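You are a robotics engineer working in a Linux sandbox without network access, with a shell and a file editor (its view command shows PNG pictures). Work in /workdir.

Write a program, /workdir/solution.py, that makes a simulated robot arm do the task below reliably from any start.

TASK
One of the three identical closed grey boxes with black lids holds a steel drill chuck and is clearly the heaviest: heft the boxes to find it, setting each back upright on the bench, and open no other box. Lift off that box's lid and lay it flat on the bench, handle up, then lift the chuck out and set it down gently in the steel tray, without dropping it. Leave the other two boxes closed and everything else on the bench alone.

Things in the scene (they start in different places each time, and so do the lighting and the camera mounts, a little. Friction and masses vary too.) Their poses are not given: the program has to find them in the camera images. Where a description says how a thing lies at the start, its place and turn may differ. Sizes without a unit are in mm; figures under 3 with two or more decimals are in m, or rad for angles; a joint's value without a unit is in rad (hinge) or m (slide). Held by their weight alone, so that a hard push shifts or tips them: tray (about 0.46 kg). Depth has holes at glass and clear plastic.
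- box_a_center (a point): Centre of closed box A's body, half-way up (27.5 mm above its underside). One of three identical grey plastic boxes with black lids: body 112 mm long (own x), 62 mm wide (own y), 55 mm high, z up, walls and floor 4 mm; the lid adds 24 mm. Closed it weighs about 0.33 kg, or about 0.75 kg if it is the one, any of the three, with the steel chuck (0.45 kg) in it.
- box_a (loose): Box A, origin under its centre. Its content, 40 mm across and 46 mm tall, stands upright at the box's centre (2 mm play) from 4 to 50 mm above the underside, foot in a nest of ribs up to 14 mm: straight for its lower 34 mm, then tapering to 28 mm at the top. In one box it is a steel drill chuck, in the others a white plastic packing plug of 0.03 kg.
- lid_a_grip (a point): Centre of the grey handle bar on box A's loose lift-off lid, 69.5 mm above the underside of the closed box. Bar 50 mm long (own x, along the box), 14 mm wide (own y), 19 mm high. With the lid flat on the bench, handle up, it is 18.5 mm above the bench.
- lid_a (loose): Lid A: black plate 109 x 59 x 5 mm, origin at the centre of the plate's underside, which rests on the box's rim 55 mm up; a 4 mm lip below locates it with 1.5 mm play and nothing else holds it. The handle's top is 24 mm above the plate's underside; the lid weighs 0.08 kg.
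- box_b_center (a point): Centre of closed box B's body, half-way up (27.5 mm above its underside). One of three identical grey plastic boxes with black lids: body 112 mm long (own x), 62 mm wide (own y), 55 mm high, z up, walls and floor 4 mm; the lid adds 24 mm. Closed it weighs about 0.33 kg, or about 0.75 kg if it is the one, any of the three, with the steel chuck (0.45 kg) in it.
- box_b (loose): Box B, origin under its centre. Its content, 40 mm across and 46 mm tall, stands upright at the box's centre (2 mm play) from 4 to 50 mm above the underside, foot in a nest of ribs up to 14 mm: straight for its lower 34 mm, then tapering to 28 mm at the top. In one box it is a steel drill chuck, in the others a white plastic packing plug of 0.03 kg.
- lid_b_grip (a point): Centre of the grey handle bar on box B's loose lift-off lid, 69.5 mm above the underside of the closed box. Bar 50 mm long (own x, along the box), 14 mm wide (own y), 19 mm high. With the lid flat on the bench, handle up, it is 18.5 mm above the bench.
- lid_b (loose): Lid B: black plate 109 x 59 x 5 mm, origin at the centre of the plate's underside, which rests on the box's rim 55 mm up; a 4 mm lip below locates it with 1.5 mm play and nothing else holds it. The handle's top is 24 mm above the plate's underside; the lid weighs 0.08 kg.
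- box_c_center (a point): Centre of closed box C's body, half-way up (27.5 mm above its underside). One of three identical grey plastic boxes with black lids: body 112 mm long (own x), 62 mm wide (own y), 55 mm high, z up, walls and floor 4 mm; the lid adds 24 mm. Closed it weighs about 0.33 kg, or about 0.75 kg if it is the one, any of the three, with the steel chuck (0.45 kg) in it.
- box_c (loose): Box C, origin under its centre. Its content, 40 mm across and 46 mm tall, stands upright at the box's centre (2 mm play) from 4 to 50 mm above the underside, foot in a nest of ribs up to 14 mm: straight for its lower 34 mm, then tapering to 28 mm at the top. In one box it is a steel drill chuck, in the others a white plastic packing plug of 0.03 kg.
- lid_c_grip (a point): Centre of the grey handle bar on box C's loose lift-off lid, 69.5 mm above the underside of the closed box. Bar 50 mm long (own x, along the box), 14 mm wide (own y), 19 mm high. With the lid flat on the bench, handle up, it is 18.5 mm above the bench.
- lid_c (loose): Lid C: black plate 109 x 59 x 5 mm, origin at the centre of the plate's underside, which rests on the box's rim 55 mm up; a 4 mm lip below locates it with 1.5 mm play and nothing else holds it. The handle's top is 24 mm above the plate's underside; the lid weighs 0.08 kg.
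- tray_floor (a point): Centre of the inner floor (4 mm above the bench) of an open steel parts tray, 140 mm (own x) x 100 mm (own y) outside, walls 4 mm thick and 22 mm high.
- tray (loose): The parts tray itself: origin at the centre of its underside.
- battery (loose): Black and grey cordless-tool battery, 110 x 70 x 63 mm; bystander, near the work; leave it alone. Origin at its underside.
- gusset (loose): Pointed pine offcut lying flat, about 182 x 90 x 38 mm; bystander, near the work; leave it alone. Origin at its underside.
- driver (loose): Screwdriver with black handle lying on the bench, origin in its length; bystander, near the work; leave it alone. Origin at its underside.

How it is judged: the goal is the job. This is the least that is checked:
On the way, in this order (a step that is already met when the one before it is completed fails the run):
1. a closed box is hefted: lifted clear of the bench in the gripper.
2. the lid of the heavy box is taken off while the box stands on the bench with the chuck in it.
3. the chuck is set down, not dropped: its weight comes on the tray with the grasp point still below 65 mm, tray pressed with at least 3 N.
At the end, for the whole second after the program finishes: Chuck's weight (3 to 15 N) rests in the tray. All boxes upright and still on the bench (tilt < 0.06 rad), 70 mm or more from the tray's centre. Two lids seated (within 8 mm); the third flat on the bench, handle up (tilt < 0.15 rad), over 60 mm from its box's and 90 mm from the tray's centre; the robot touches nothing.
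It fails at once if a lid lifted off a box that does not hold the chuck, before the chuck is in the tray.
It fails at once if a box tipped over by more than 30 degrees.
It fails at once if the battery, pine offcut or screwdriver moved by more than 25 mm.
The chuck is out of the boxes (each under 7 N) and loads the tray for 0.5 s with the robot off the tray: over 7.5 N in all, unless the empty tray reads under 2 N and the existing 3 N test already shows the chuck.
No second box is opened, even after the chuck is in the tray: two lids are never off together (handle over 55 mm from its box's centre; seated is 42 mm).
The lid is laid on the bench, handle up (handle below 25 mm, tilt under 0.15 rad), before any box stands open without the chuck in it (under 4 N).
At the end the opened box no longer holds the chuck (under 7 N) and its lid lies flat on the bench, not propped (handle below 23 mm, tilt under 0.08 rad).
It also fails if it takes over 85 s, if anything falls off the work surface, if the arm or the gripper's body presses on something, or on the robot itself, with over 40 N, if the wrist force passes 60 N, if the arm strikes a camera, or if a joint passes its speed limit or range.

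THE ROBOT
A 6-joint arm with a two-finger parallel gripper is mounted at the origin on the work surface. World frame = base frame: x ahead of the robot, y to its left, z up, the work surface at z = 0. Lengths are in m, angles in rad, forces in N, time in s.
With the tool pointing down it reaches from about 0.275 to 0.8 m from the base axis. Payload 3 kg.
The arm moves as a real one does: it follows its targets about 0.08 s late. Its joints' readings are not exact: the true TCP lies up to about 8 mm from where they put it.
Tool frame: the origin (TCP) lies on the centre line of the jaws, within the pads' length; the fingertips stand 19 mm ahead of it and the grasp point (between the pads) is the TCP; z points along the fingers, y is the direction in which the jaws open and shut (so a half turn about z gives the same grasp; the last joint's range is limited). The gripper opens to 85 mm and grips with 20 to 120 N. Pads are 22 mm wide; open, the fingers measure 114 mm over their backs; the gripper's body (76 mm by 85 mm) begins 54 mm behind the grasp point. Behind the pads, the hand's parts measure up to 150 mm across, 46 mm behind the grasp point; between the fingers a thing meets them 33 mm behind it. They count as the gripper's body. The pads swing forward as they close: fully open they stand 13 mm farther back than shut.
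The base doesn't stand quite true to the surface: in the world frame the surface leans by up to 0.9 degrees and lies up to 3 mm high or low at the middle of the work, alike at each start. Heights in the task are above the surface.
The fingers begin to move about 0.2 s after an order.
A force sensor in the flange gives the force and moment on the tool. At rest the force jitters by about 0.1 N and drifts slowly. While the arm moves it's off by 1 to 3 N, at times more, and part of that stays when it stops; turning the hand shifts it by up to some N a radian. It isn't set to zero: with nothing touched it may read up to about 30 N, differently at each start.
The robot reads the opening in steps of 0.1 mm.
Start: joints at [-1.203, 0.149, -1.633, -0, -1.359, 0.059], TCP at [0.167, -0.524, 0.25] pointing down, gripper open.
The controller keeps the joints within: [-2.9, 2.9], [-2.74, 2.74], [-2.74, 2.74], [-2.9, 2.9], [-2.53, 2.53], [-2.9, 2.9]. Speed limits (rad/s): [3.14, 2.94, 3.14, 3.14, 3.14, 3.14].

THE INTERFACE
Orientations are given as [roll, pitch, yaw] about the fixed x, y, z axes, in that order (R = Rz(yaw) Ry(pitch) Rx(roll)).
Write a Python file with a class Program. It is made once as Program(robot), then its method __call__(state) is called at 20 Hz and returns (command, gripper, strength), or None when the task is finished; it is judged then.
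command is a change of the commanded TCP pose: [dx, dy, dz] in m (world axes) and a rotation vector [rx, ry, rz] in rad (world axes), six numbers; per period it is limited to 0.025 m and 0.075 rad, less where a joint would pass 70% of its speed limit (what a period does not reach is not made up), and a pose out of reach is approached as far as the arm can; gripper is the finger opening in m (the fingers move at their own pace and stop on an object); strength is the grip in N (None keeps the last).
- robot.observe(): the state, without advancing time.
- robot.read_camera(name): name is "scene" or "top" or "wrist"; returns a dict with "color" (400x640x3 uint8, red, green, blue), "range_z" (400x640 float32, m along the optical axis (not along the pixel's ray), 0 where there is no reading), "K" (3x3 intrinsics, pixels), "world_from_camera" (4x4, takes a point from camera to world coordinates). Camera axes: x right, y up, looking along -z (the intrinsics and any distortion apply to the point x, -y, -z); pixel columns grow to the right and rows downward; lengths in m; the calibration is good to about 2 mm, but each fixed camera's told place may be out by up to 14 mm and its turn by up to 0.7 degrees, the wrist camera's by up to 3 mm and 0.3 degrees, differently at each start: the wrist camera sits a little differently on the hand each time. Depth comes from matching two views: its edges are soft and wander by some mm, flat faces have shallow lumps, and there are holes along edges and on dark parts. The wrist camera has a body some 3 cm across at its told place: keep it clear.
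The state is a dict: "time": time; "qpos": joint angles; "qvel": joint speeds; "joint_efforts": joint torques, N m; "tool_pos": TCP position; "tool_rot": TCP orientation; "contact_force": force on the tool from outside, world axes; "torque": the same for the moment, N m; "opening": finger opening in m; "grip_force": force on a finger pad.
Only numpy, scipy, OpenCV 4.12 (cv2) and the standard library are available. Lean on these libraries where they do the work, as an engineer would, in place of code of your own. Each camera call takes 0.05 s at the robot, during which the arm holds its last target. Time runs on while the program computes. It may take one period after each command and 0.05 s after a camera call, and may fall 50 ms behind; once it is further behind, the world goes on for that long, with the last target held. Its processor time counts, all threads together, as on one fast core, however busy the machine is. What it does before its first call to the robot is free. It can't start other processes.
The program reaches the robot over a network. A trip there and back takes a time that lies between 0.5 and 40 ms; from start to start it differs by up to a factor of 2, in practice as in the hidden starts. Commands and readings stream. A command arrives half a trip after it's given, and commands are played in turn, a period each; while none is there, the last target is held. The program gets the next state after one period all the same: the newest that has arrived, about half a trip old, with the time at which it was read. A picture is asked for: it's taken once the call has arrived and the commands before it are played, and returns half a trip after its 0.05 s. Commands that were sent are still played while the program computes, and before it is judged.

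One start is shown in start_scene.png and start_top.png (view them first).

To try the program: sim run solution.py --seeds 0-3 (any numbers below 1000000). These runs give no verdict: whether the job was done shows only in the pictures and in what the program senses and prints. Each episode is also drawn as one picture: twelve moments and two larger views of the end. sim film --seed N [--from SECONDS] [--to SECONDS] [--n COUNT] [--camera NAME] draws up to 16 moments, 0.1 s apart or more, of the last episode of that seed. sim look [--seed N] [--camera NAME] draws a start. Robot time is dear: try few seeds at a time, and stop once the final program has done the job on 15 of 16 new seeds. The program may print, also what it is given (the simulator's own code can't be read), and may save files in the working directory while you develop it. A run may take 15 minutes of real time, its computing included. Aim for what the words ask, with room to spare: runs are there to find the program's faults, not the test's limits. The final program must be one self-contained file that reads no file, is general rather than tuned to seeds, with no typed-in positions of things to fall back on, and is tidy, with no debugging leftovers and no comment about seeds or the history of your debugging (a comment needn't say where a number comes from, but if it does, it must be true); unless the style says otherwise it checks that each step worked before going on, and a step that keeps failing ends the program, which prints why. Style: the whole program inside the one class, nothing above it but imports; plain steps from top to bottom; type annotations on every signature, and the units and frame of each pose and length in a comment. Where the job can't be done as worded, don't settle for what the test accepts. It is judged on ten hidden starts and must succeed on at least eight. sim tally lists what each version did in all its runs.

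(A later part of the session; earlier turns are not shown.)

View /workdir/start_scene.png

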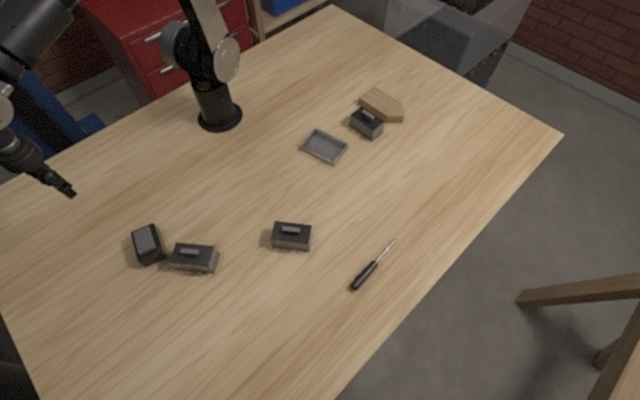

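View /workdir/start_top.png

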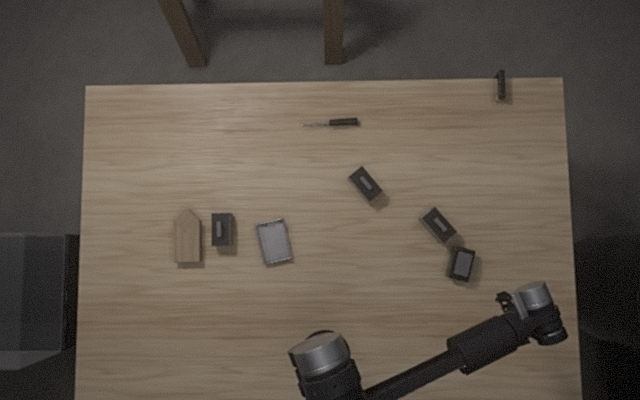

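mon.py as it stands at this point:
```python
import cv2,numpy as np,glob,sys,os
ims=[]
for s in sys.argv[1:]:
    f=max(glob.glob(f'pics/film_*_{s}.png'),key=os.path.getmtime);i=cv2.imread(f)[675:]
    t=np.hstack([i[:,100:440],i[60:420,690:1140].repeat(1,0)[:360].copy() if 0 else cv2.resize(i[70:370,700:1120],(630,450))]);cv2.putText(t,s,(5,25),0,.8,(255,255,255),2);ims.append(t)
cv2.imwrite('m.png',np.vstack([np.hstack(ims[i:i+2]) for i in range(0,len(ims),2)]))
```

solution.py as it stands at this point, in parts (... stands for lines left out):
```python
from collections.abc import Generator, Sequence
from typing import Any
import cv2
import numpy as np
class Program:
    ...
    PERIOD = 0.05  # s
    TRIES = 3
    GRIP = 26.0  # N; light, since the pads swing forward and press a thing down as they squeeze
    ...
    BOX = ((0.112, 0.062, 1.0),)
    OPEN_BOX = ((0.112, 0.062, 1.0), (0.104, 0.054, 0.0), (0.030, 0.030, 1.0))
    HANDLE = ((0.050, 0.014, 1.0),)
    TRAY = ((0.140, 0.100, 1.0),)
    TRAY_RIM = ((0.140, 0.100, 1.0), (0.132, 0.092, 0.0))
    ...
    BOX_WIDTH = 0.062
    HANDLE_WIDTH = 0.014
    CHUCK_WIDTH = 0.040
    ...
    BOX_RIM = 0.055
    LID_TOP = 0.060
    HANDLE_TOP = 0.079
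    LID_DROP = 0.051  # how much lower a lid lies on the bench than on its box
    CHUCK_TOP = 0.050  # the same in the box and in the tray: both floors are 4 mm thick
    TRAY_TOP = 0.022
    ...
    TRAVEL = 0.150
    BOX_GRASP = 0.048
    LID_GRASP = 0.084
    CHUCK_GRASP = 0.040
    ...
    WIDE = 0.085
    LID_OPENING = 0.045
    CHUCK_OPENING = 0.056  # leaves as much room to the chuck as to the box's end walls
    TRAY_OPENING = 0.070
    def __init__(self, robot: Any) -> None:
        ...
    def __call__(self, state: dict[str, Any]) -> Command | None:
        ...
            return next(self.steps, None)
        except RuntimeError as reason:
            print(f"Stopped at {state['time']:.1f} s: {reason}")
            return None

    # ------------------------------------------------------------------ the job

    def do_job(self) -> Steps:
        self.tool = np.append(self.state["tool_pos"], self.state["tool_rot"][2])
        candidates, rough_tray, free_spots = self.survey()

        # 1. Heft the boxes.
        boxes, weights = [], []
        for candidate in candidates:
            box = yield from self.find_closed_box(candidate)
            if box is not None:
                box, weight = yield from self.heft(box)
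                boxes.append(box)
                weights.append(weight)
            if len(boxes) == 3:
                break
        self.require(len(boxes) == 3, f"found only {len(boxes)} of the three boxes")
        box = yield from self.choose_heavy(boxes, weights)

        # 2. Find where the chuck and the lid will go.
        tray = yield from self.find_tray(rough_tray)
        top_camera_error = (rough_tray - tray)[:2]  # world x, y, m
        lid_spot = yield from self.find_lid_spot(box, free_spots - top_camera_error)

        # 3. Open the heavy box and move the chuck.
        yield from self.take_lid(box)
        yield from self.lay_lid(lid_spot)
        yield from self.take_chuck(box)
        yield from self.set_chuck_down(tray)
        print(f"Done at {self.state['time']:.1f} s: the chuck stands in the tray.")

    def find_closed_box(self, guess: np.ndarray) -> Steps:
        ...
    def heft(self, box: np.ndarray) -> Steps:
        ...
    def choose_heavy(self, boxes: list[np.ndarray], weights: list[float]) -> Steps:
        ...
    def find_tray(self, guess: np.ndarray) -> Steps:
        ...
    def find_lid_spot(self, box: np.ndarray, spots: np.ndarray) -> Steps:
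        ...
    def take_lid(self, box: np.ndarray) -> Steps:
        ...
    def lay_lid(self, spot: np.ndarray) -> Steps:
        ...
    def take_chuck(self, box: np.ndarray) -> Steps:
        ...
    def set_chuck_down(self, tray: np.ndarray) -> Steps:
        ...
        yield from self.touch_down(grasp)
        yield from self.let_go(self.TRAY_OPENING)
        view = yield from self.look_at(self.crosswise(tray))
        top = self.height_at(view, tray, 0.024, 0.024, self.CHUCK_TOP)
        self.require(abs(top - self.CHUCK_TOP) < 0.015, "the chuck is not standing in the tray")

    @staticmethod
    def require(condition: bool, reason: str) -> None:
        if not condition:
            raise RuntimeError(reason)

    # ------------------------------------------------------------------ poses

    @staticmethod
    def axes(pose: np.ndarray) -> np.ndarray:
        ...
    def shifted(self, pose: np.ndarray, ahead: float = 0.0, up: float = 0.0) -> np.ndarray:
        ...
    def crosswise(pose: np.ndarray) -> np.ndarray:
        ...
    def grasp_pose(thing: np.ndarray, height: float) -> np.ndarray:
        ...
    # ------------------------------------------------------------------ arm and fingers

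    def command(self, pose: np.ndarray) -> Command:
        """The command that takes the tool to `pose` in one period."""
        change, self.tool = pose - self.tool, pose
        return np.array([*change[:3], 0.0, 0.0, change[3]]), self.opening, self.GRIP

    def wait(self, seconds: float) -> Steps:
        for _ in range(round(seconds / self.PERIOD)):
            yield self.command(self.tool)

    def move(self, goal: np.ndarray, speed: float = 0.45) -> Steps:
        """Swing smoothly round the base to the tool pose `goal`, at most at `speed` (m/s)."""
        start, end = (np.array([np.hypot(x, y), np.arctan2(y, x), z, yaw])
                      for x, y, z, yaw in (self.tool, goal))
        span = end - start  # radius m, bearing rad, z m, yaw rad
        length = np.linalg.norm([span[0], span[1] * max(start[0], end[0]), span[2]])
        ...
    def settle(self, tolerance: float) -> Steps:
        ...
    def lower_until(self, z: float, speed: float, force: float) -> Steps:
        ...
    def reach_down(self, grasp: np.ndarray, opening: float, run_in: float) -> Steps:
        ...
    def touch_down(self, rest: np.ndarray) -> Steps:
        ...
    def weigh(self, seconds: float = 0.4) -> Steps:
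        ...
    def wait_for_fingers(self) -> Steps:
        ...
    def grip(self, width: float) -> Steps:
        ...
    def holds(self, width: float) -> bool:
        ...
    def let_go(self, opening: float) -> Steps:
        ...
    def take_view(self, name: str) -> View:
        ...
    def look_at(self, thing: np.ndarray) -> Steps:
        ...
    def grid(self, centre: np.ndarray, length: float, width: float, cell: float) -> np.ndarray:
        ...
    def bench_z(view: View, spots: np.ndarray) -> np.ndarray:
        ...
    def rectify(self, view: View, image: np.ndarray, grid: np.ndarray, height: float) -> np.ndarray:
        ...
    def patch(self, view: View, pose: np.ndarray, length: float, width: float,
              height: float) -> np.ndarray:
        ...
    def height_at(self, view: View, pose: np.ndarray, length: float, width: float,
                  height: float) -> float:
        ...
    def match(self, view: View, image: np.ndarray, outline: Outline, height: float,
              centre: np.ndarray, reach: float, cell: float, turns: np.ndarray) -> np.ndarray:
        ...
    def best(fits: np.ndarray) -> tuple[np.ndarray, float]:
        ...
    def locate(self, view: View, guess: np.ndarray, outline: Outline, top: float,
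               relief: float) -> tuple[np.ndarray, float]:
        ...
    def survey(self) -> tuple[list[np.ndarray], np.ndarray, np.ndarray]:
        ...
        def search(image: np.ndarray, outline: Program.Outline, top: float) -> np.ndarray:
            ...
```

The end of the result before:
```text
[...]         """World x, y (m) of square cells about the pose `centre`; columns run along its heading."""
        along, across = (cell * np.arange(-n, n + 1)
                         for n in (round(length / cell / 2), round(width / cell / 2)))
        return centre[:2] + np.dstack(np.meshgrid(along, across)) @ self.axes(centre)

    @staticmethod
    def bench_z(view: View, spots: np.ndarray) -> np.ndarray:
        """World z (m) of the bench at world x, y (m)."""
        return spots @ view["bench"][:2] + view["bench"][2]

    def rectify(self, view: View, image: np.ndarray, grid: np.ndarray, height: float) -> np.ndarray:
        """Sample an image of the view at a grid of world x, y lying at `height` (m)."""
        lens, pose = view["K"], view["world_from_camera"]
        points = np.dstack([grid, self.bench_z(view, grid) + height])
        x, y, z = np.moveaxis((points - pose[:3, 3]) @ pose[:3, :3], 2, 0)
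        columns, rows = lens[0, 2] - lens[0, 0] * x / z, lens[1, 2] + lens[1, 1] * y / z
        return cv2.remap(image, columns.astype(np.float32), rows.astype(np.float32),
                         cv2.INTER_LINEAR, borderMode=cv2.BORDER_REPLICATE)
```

```bash
cd /workdir; python3 - <<'E'
s=open('solution.py').read()
a='''    def wait(self, seconds: float) -> Steps:
        for _ in range(round(seconds / self.PERIOD)):
            yield self.command(self.tool)

'''
assert a in s
s=s.replace(a,'').replace("overshoot","lag")
s=s.replace('''    def do_job(self) -> Steps:
''','''    def do_job(self) -> Steps:
        """The whole task, from the first picture to the last check."""
''').replace('''reason: str) -> None:
''','''reason: str) -> None:
        """End the job, giving `reason`, unless `condition` holds."""
''')
open('solution.py','w').write(s)
E
sim run solution.py --seeds 200-207 && python3 mon.py 200 201 202 203 204 205 206 207
```

View /workdir/m.png

```text
seed 200: ran (63.91 s, 0.28 s of it while the program computed)
  peaks (forces smoothed over 0.04 s; joint_speed as a share of its limit): {'wrist_N': 34.39, 'joint_speed': 0.4}
  printed:
    Box at x 0.380, y -0.257 m weighs 8.8 N.
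    Box at x 0.553, y -0.282 m weighs 2.9 N.
    Box at x 0.437, y 0.272 m weighs 3.9 N.
    The thing from the box weighs 6.6 N.
    Done at 62.5 s: the chuck stands in the tray.
seed 201: ran (63.78 s, 0.28 s of it while the program computed)
  peaks (forces smoothed over 0.04 s; joint_speed as a share of its limit): {'wrist_N': 25.59, 'joint_speed': 0.44}
  printed:
    Box at x 0.543, y -0.333 m weighs 7.1 N.
    Box at x 0.470, y 0.037 m weighs 3.4 N.
    Box at x 0.468, y 0.310 m weighs 3.5 N.
    The thing from the box weighs 4.9 N.
    Done at 62.4 s: the chuck stands in the tray.
seed 202: ran (71.94 s, 0.26 s of it while the program computed)
  peaks (forces smoothed over 0.04 s; joint_speed as a share of its limit): {'wrist_N': 24.25, 'joint_speed': 0.59}
  printed:
    Box at x 0.561, y -0.299 m weighs 7.4 N.
    Box at x 0.469, y -0.043 m weighs 2.7 N.
    Box at x 0.589, y 0.295 m weighs 3.0 N.
    The thing from the box weighs 5.5 N.
    Done at 70.5 s: the chuck stands in the tray.
seed 203: ran (62.54 s, 0.26 s of it while the program computed)
  peaks (forces smoothed over 0.04 s; joint_speed as a share of its limit): {'wrist_N': 27.4, 'joint_speed': 0.49}
  printed:
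    Box at x 0.377, y -0.369 m weighs 3.5 N.
    Box at x 0.507, y -0.009 m weighs 2.9 N.
    Box at x 0.572, y 0.160 m weighs 6.9 N.
    The thing from the box weighs 4.9 N.
    Done at 61.1 s: the chuck stands in the tray.
seed 204: ran (59.98 s, 0.25 s of it while the program computed)
  peaks (forces smoothed over 0.04 s; joint_speed as a share of its limit): {'wrist_N': 20.95, 'joint_speed': 0.44}
  printed:
    Box at x 0.482, y -0.289 m weighs 7.8 N.
    Box at x 0.654, y 0.182 m weighs 3.4 N.
    Box at x 0.409, y 0.289 m weighs 3.3 N.
    The thing from the box weighs 4.9 N.
    Done at 58.6 s: the chuck stands in the tray.
seed 205: ran (60.71 s, 0.29 s of it while the program computed)
  peaks (forces smoothed over 0.04 s; joint_speed as a share of its limit): {'wrist_N': 23.56, 'joint_speed': 0.58}
  printed:
    Box at x 0.652, y -0.310 m weighs 3.2 N.
    Box at x 0.591, y 0.121 m weighs 7.6 N.
    Box at x 0.394, y 0.196 m weighs 3.7 N.
    The thing from the box weighs 5.7 N.
    Done at 59.3 s: the chuck stands in the tray.
seed 206: ran (60.13 s, 0.23 s of it while the program computed)
  peaks (forces smoothed over 0.04 s; joint_speed as a share of its limit): {'wrist_N': 28.04, 'joint_speed': 0.46}
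  printed:
    Box at x 0.524, y -0.374 m weighs 3.3 N.
    Box at x 0.513, y -0.204 m weighs 6.8 N.
    Box at x 0.475, y 0.006 m weighs 3.7 N.
    The thing from the box weighs 5.2 N.
    Done at 58.7 s: the chuck stands in the tray.
seed 207: ran (62.95 s, 0.27 s of it while the program computed)
  peaks (forces smoothed over 0.04 s; joint_speed as a share of its limit): {'wrist_N': 23.22, 'joint_speed': 0.5}
  printed:
    Box at x 0.593, y -0.350 m weighs 7.7 N.
    Box at x 0.544, y -0.004 m weighs 3.2 N.
    Box at x 0.429, y 0.160 m weighs 3.2 N.
    The thing from the box weighs 5.8 N.
    Done at 61.5 s: the chuck stands in the tray.
seed 200 drawn, picture: /workdir/pics/film_24_200.png
seed 201 drawn, picture: /workdir/pics/film_24_201.png
seed 202 drawn, picture: /workdir/pics/film_24_202.png
seed 203 drawn, picture: /workdir/pics/film_24_203.png
seed 204 drawn, picture: /workdir/pics/film_24_204.png
seed 205 drawn, picture: /workdir/pics/film_24_205.png
seed 206 drawn, picture: /workdir/pics/film_24_206.png
seed 207 drawn, picture: /workdir/pics/film_24_207.png
8 run
```

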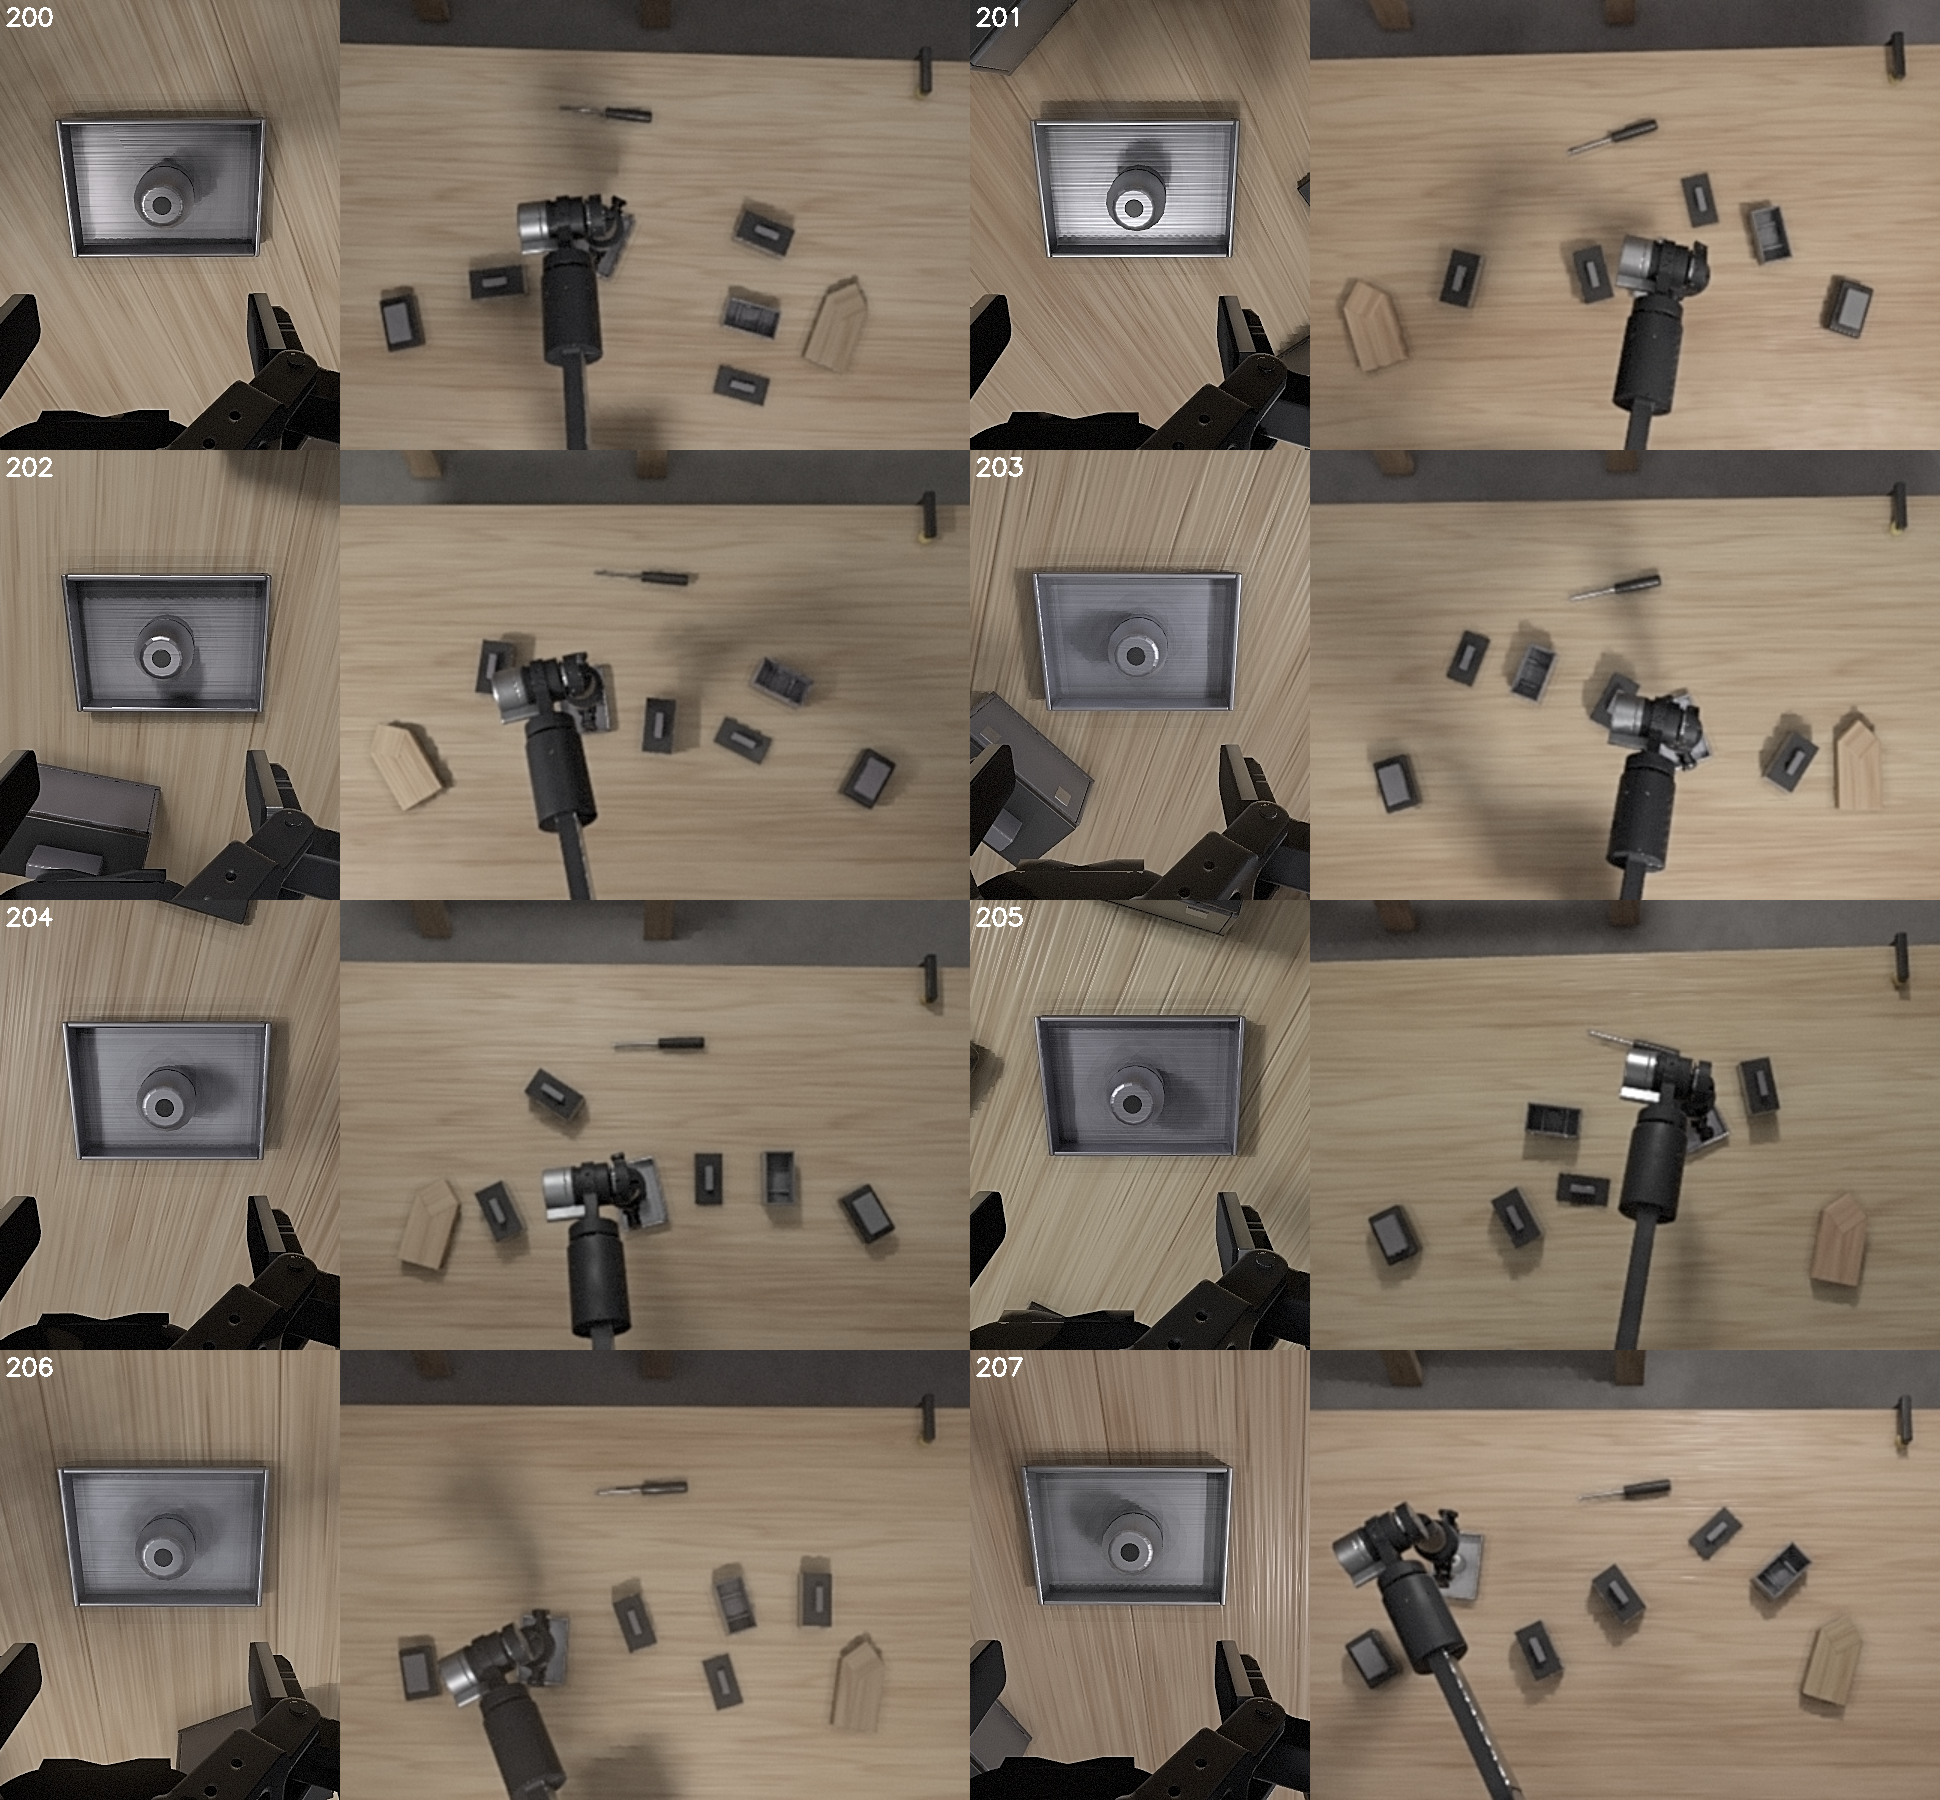

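```bash
cd /workdir; sim film --seed 202 --from 32 --to 62 --n 16 --camera top; sim run solution.py --seeds 208-215 && python3 mon.py 208 209 210 211 212 213 214 215; cp $(ls -t pics/part_*_202.png|head -1) m2.png
```

View /workdir/m.png

View /workdir/m2.png

```text
picture: /workdir/pics/part_1_202.png
seed 208: ran (63.62 s, 0.27 s of it while the program computed)
  peaks (forces smoothed over 0.04 s; joint_speed as a share of its limit): {'wrist_N': 19.76, 'joint_speed': 0.59}
  printed:
    Box at x 0.530, y -0.120 m weighs 3.3 N.
    Box at x 0.599, y 0.155 m weighs 7.7 N.
    Box at x 0.438, y 0.326 m weighs 3.5 N.
    The thing from the box weighs 4.9 N.
    Done at 62.2 s: the chuck stands in the tray.
seed 209: ran (62.28 s, 0.26 s of it while the program computed)
  peaks (forces smoothed over 0.04 s; joint_speed as a share of its limit): {'wrist_N': 20.15, 'joint_speed': 0.48}
  printed:
    Box at x 0.520, y -0.246 m weighs 3.6 N.
    Box at x 0.562, y 0.097 m weighs 6.9 N.
    Box at x 0.574, y 0.282 m weighs 3.8 N.
    The thing from the box weighs 4.5 N.
    Done at 60.9 s: the chuck stands in the tray.
seed 210: ran (62.29 s, 0.27 s of it while the program computed)
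  peaks (forces smoothed over 0.04 s; joint_speed as a share of its limit): {'wrist_N': 21.04, 'joint_speed': 0.38}
  printed:
    Box at x 0.541, y -0.140 m weighs 3.2 N.
    Box at x 0.715, y 0.082 m weighs 3.8 N.
    Box at x 0.574, y 0.210 m weighs 6.3 N.
    The thing from the box weighs 5.2 N.
    Done at 60.9 s: the chuck stands in the tray.
seed 211: ran (61.15 s, 0.27 s of it while the program computed)
  peaks (forces smoothed over 0.04 s; joint_speed as a share of its limit): {'wrist_N': 29.23, 'joint_speed': 0.46}
  printed:
    Box at x 0.493, y -0.223 m weighs 3.7 N.
    Box at x 0.504, y -0.019 m weighs 7.2 N.
    Box at x 0.575, y 0.123 m weighs 4.0 N.
    The thing from the box weighs 4.7 N.
    Done at 59.8 s: the chuck stands in the tray.
seed 212: ran (62.99 s, 0.25 s of it while the program computed)
  peaks (forces smoothed over 0.04 s; joint_speed as a share of its limit): {'wrist_N': 21.63, 'joint_speed': 0.53}
  printed:
    Box at x 0.485, y -0.082 m weighs 7.2 N.
    Box at x 0.592, y 0.104 m weighs 3.7 N.
    Box at x 0.554, y 0.291 m weighs 3.2 N.
    The thing from the box weighs 5.2 N.
    Done at 61.6 s: the chuck stands in the tray.
seed 213: ran (61.96 s, 0.26 s of it while the program computed)
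  peaks (forces smoothed over 0.04 s; joint_speed as a share of its limit): {'wrist_N': 25.37, 'joint_speed': 0.5}
  printed:
    Box at x 0.430, y -0.164 m weighs 3.4 N.
    Box at x 0.504, y 0.164 m weighs 3.1 N.
    Box at x 0.562, y 0.349 m weighs 7.5 N.
    The thing from the box weighs 5.7 N.
    Done at 60.6 s: the chuck stands in the tray.
seed 214: ran (60.23 s, 0.23 s of it while the program computed)
  peaks (forces smoothed over 0.04 s; joint_speed as a share of its limit): {'wrist_N': 30.21, 'joint_speed': 0.49}
  printed:
    Box at x 0.518, y -0.308 m weighs 3.2 N.
    Box at x 0.492, y 0.066 m weighs 3.7 N.
    Box at x 0.497, y 0.248 m weighs 7.7 N.
    The thing from the box weighs 5.6 N.
    Done at 58.8 s: the chuck stands in the tray.
seed 215: ran (62.89 s, 0.23 s of it while the program computed)
  peaks (forces smoothed over 0.04 s; joint_speed as a share of its limit): {'wrist_N': 23.8, 'joint_speed': 0.48}
  printed:
    Box at x 0.510, y -0.001 m weighs 3.3 N.
    Box at x 0.624, y 0.154 m weighs 3.2 N.
    Box at x 0.507, y 0.315 m weighs 7.6 N.
    The thing from the box weighs 5.4 N.
    Done at 61.5 s: the chuck stands in the tray.
seed 208 drawn, picture: /workdir/pics/film_32_208.png
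seed 209 drawn, picture: /workdir/pics/film_32_209.png
seed 210 drawn, picture: /workdir/pics/film_32_210.png
seed 211 drawn, picture: /workdir/pics/film_32_211.png
seed 212 drawn, picture: /workdir/pics/film_32_212.png
seed 213 drawn, picture: /workdir/pics/film_32_213.png
seed 214 drawn, picture: /workdir/pics/film_32_214.png
seed 215 drawn, picture: /workdir/pics/film_32_215.png
8 run
```

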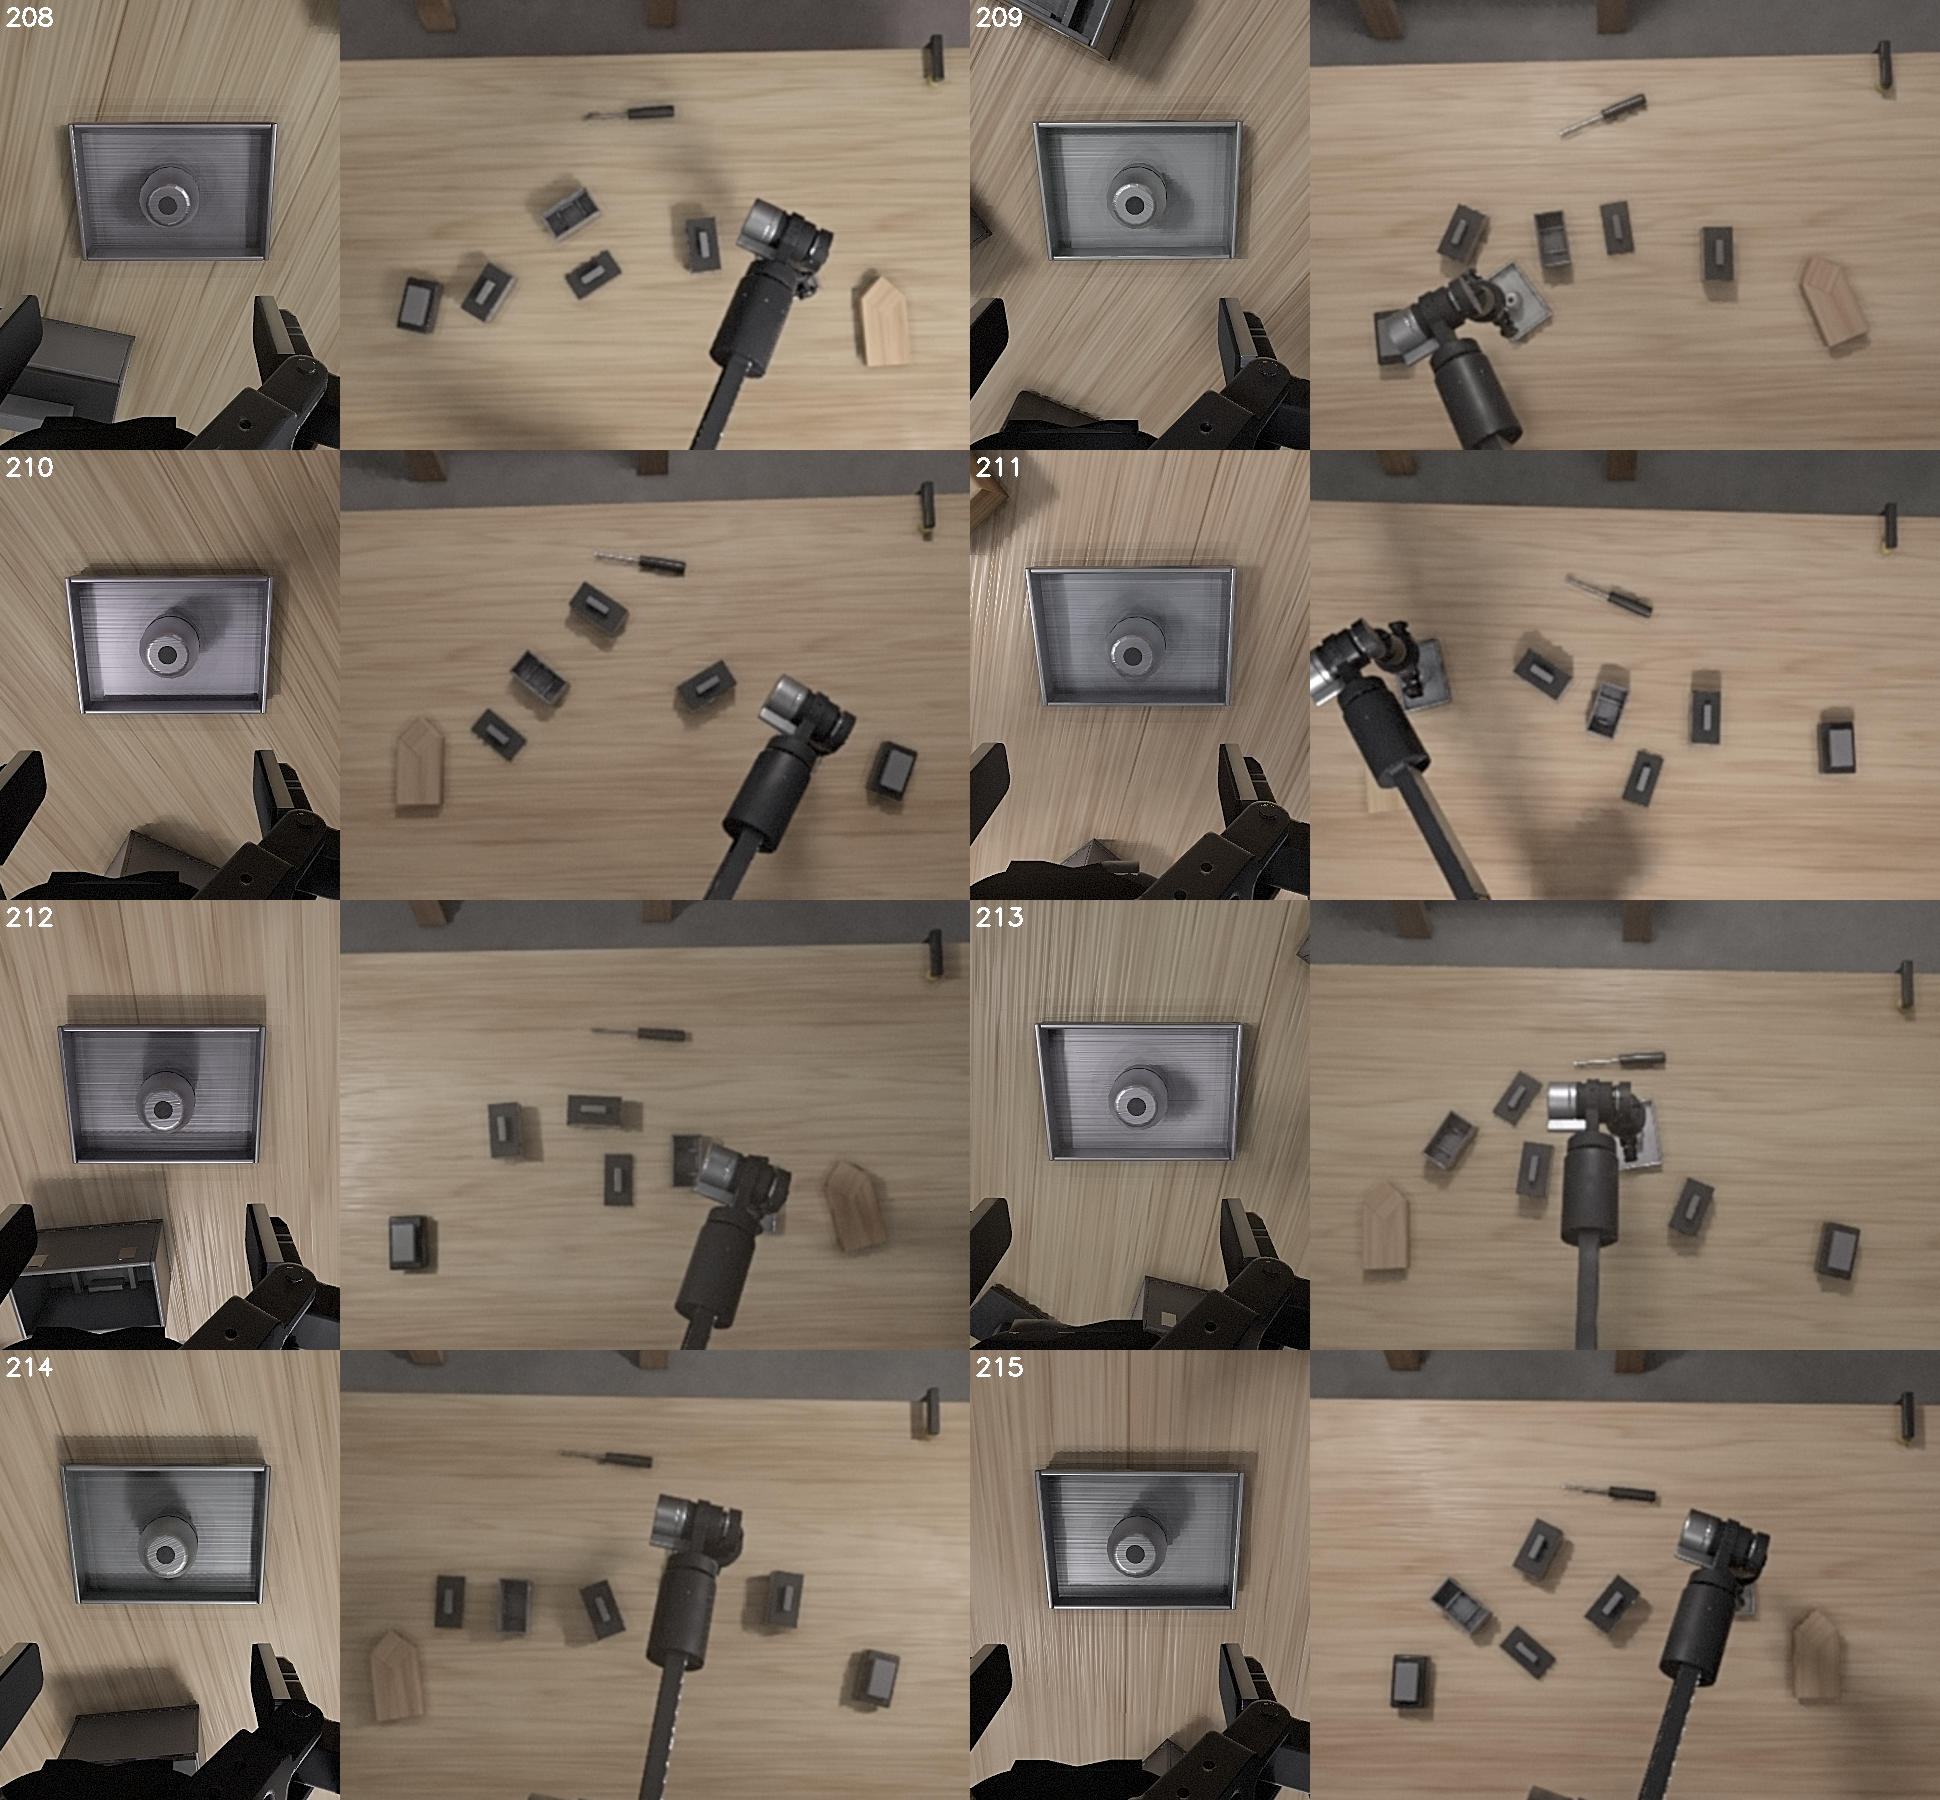

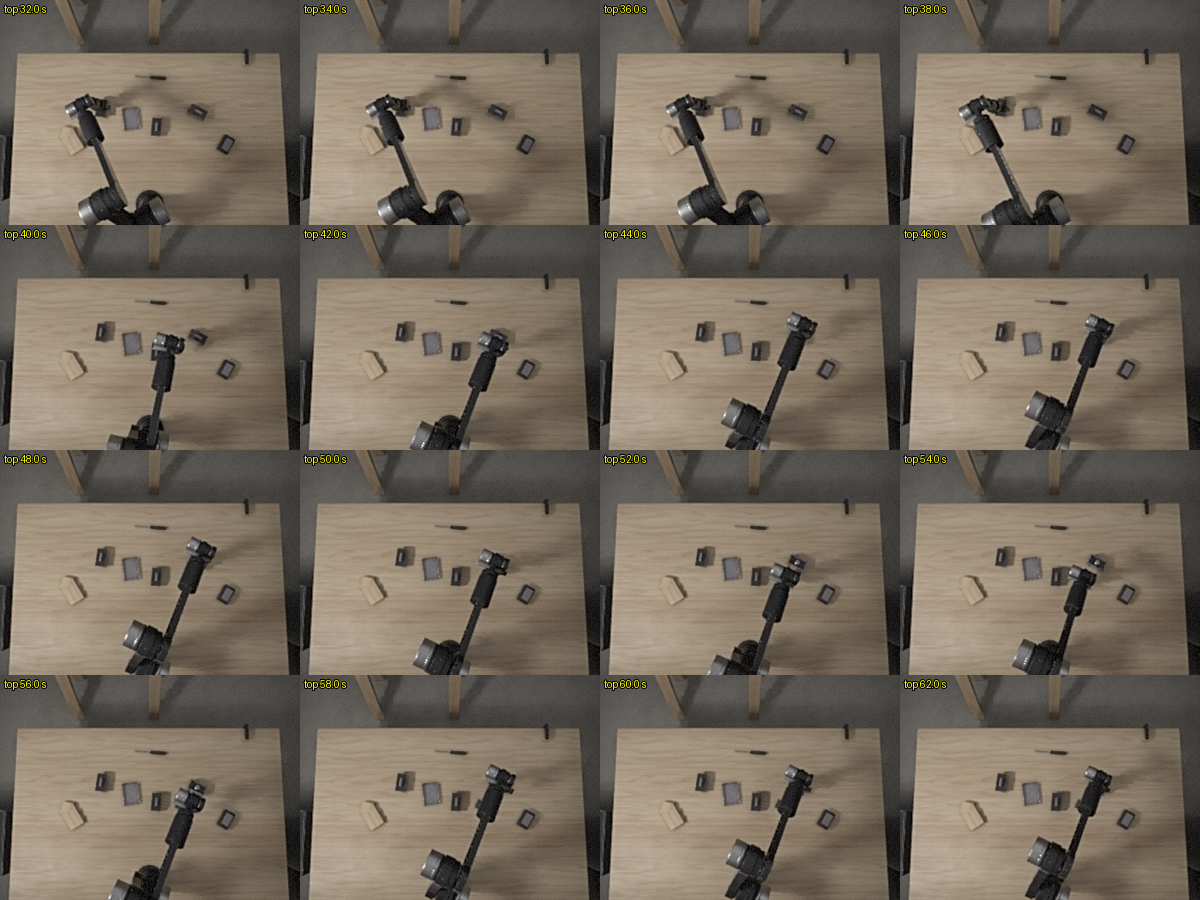

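```bash
cd /workdir; sim film --seed 202 --from 2 --to 17 --n 16 --camera wrist; cp $(ls -t pics/part_*_202.png|head -1) m2.png; sim tally; grep -n -i "dbg\|seed" solution.py; rm -f dev.py probe.py probe2.py t.py v1.py off.py tail.txt
```

View /workdir/m2.png

```text
picture: /workdir/pics/part_2_202.png
version 1, probe.py: 6 runs, on seeds 1-6; peak wrist force 0 N, highest fall 0 mm
version 2, probe2.py: 2 runs, on seeds 3,15; peak wrist force 2 N, highest fall 0 mm
version 3, dev.py: 1 runs, on seeds 3; peak wrist force 33 N, highest fall 0 mm
version 4, dev.py: 3 runs, on seeds 15,20,29; peak wrist force 37 N, highest fall 1 mm
version 5, solution.py: 4 runs, on seeds 100-103; peak wrist force 29 N, highest fall 1 mm
version 6, solution.py as it stands: 16 runs, on seeds 200-215; peak wrist force 34 N, highest fall 1 mm
```

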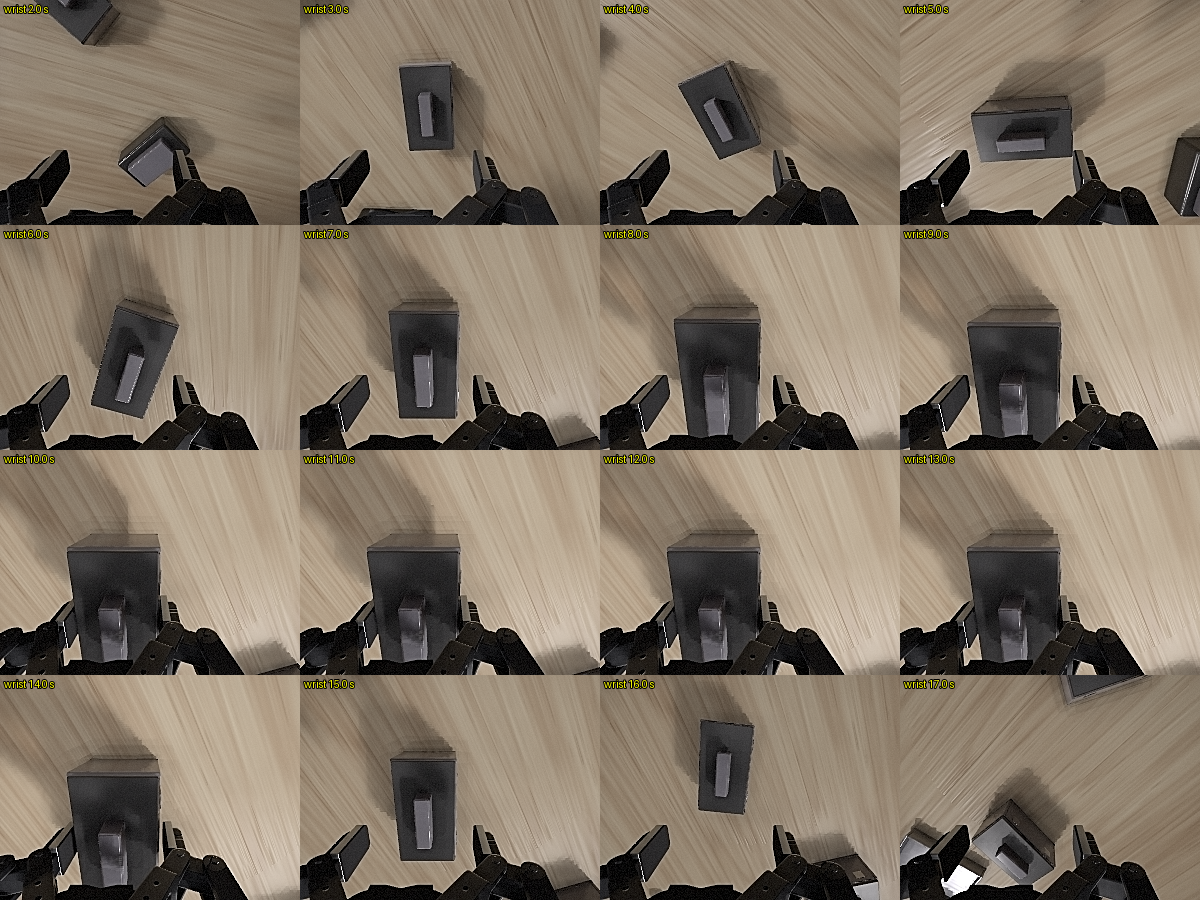

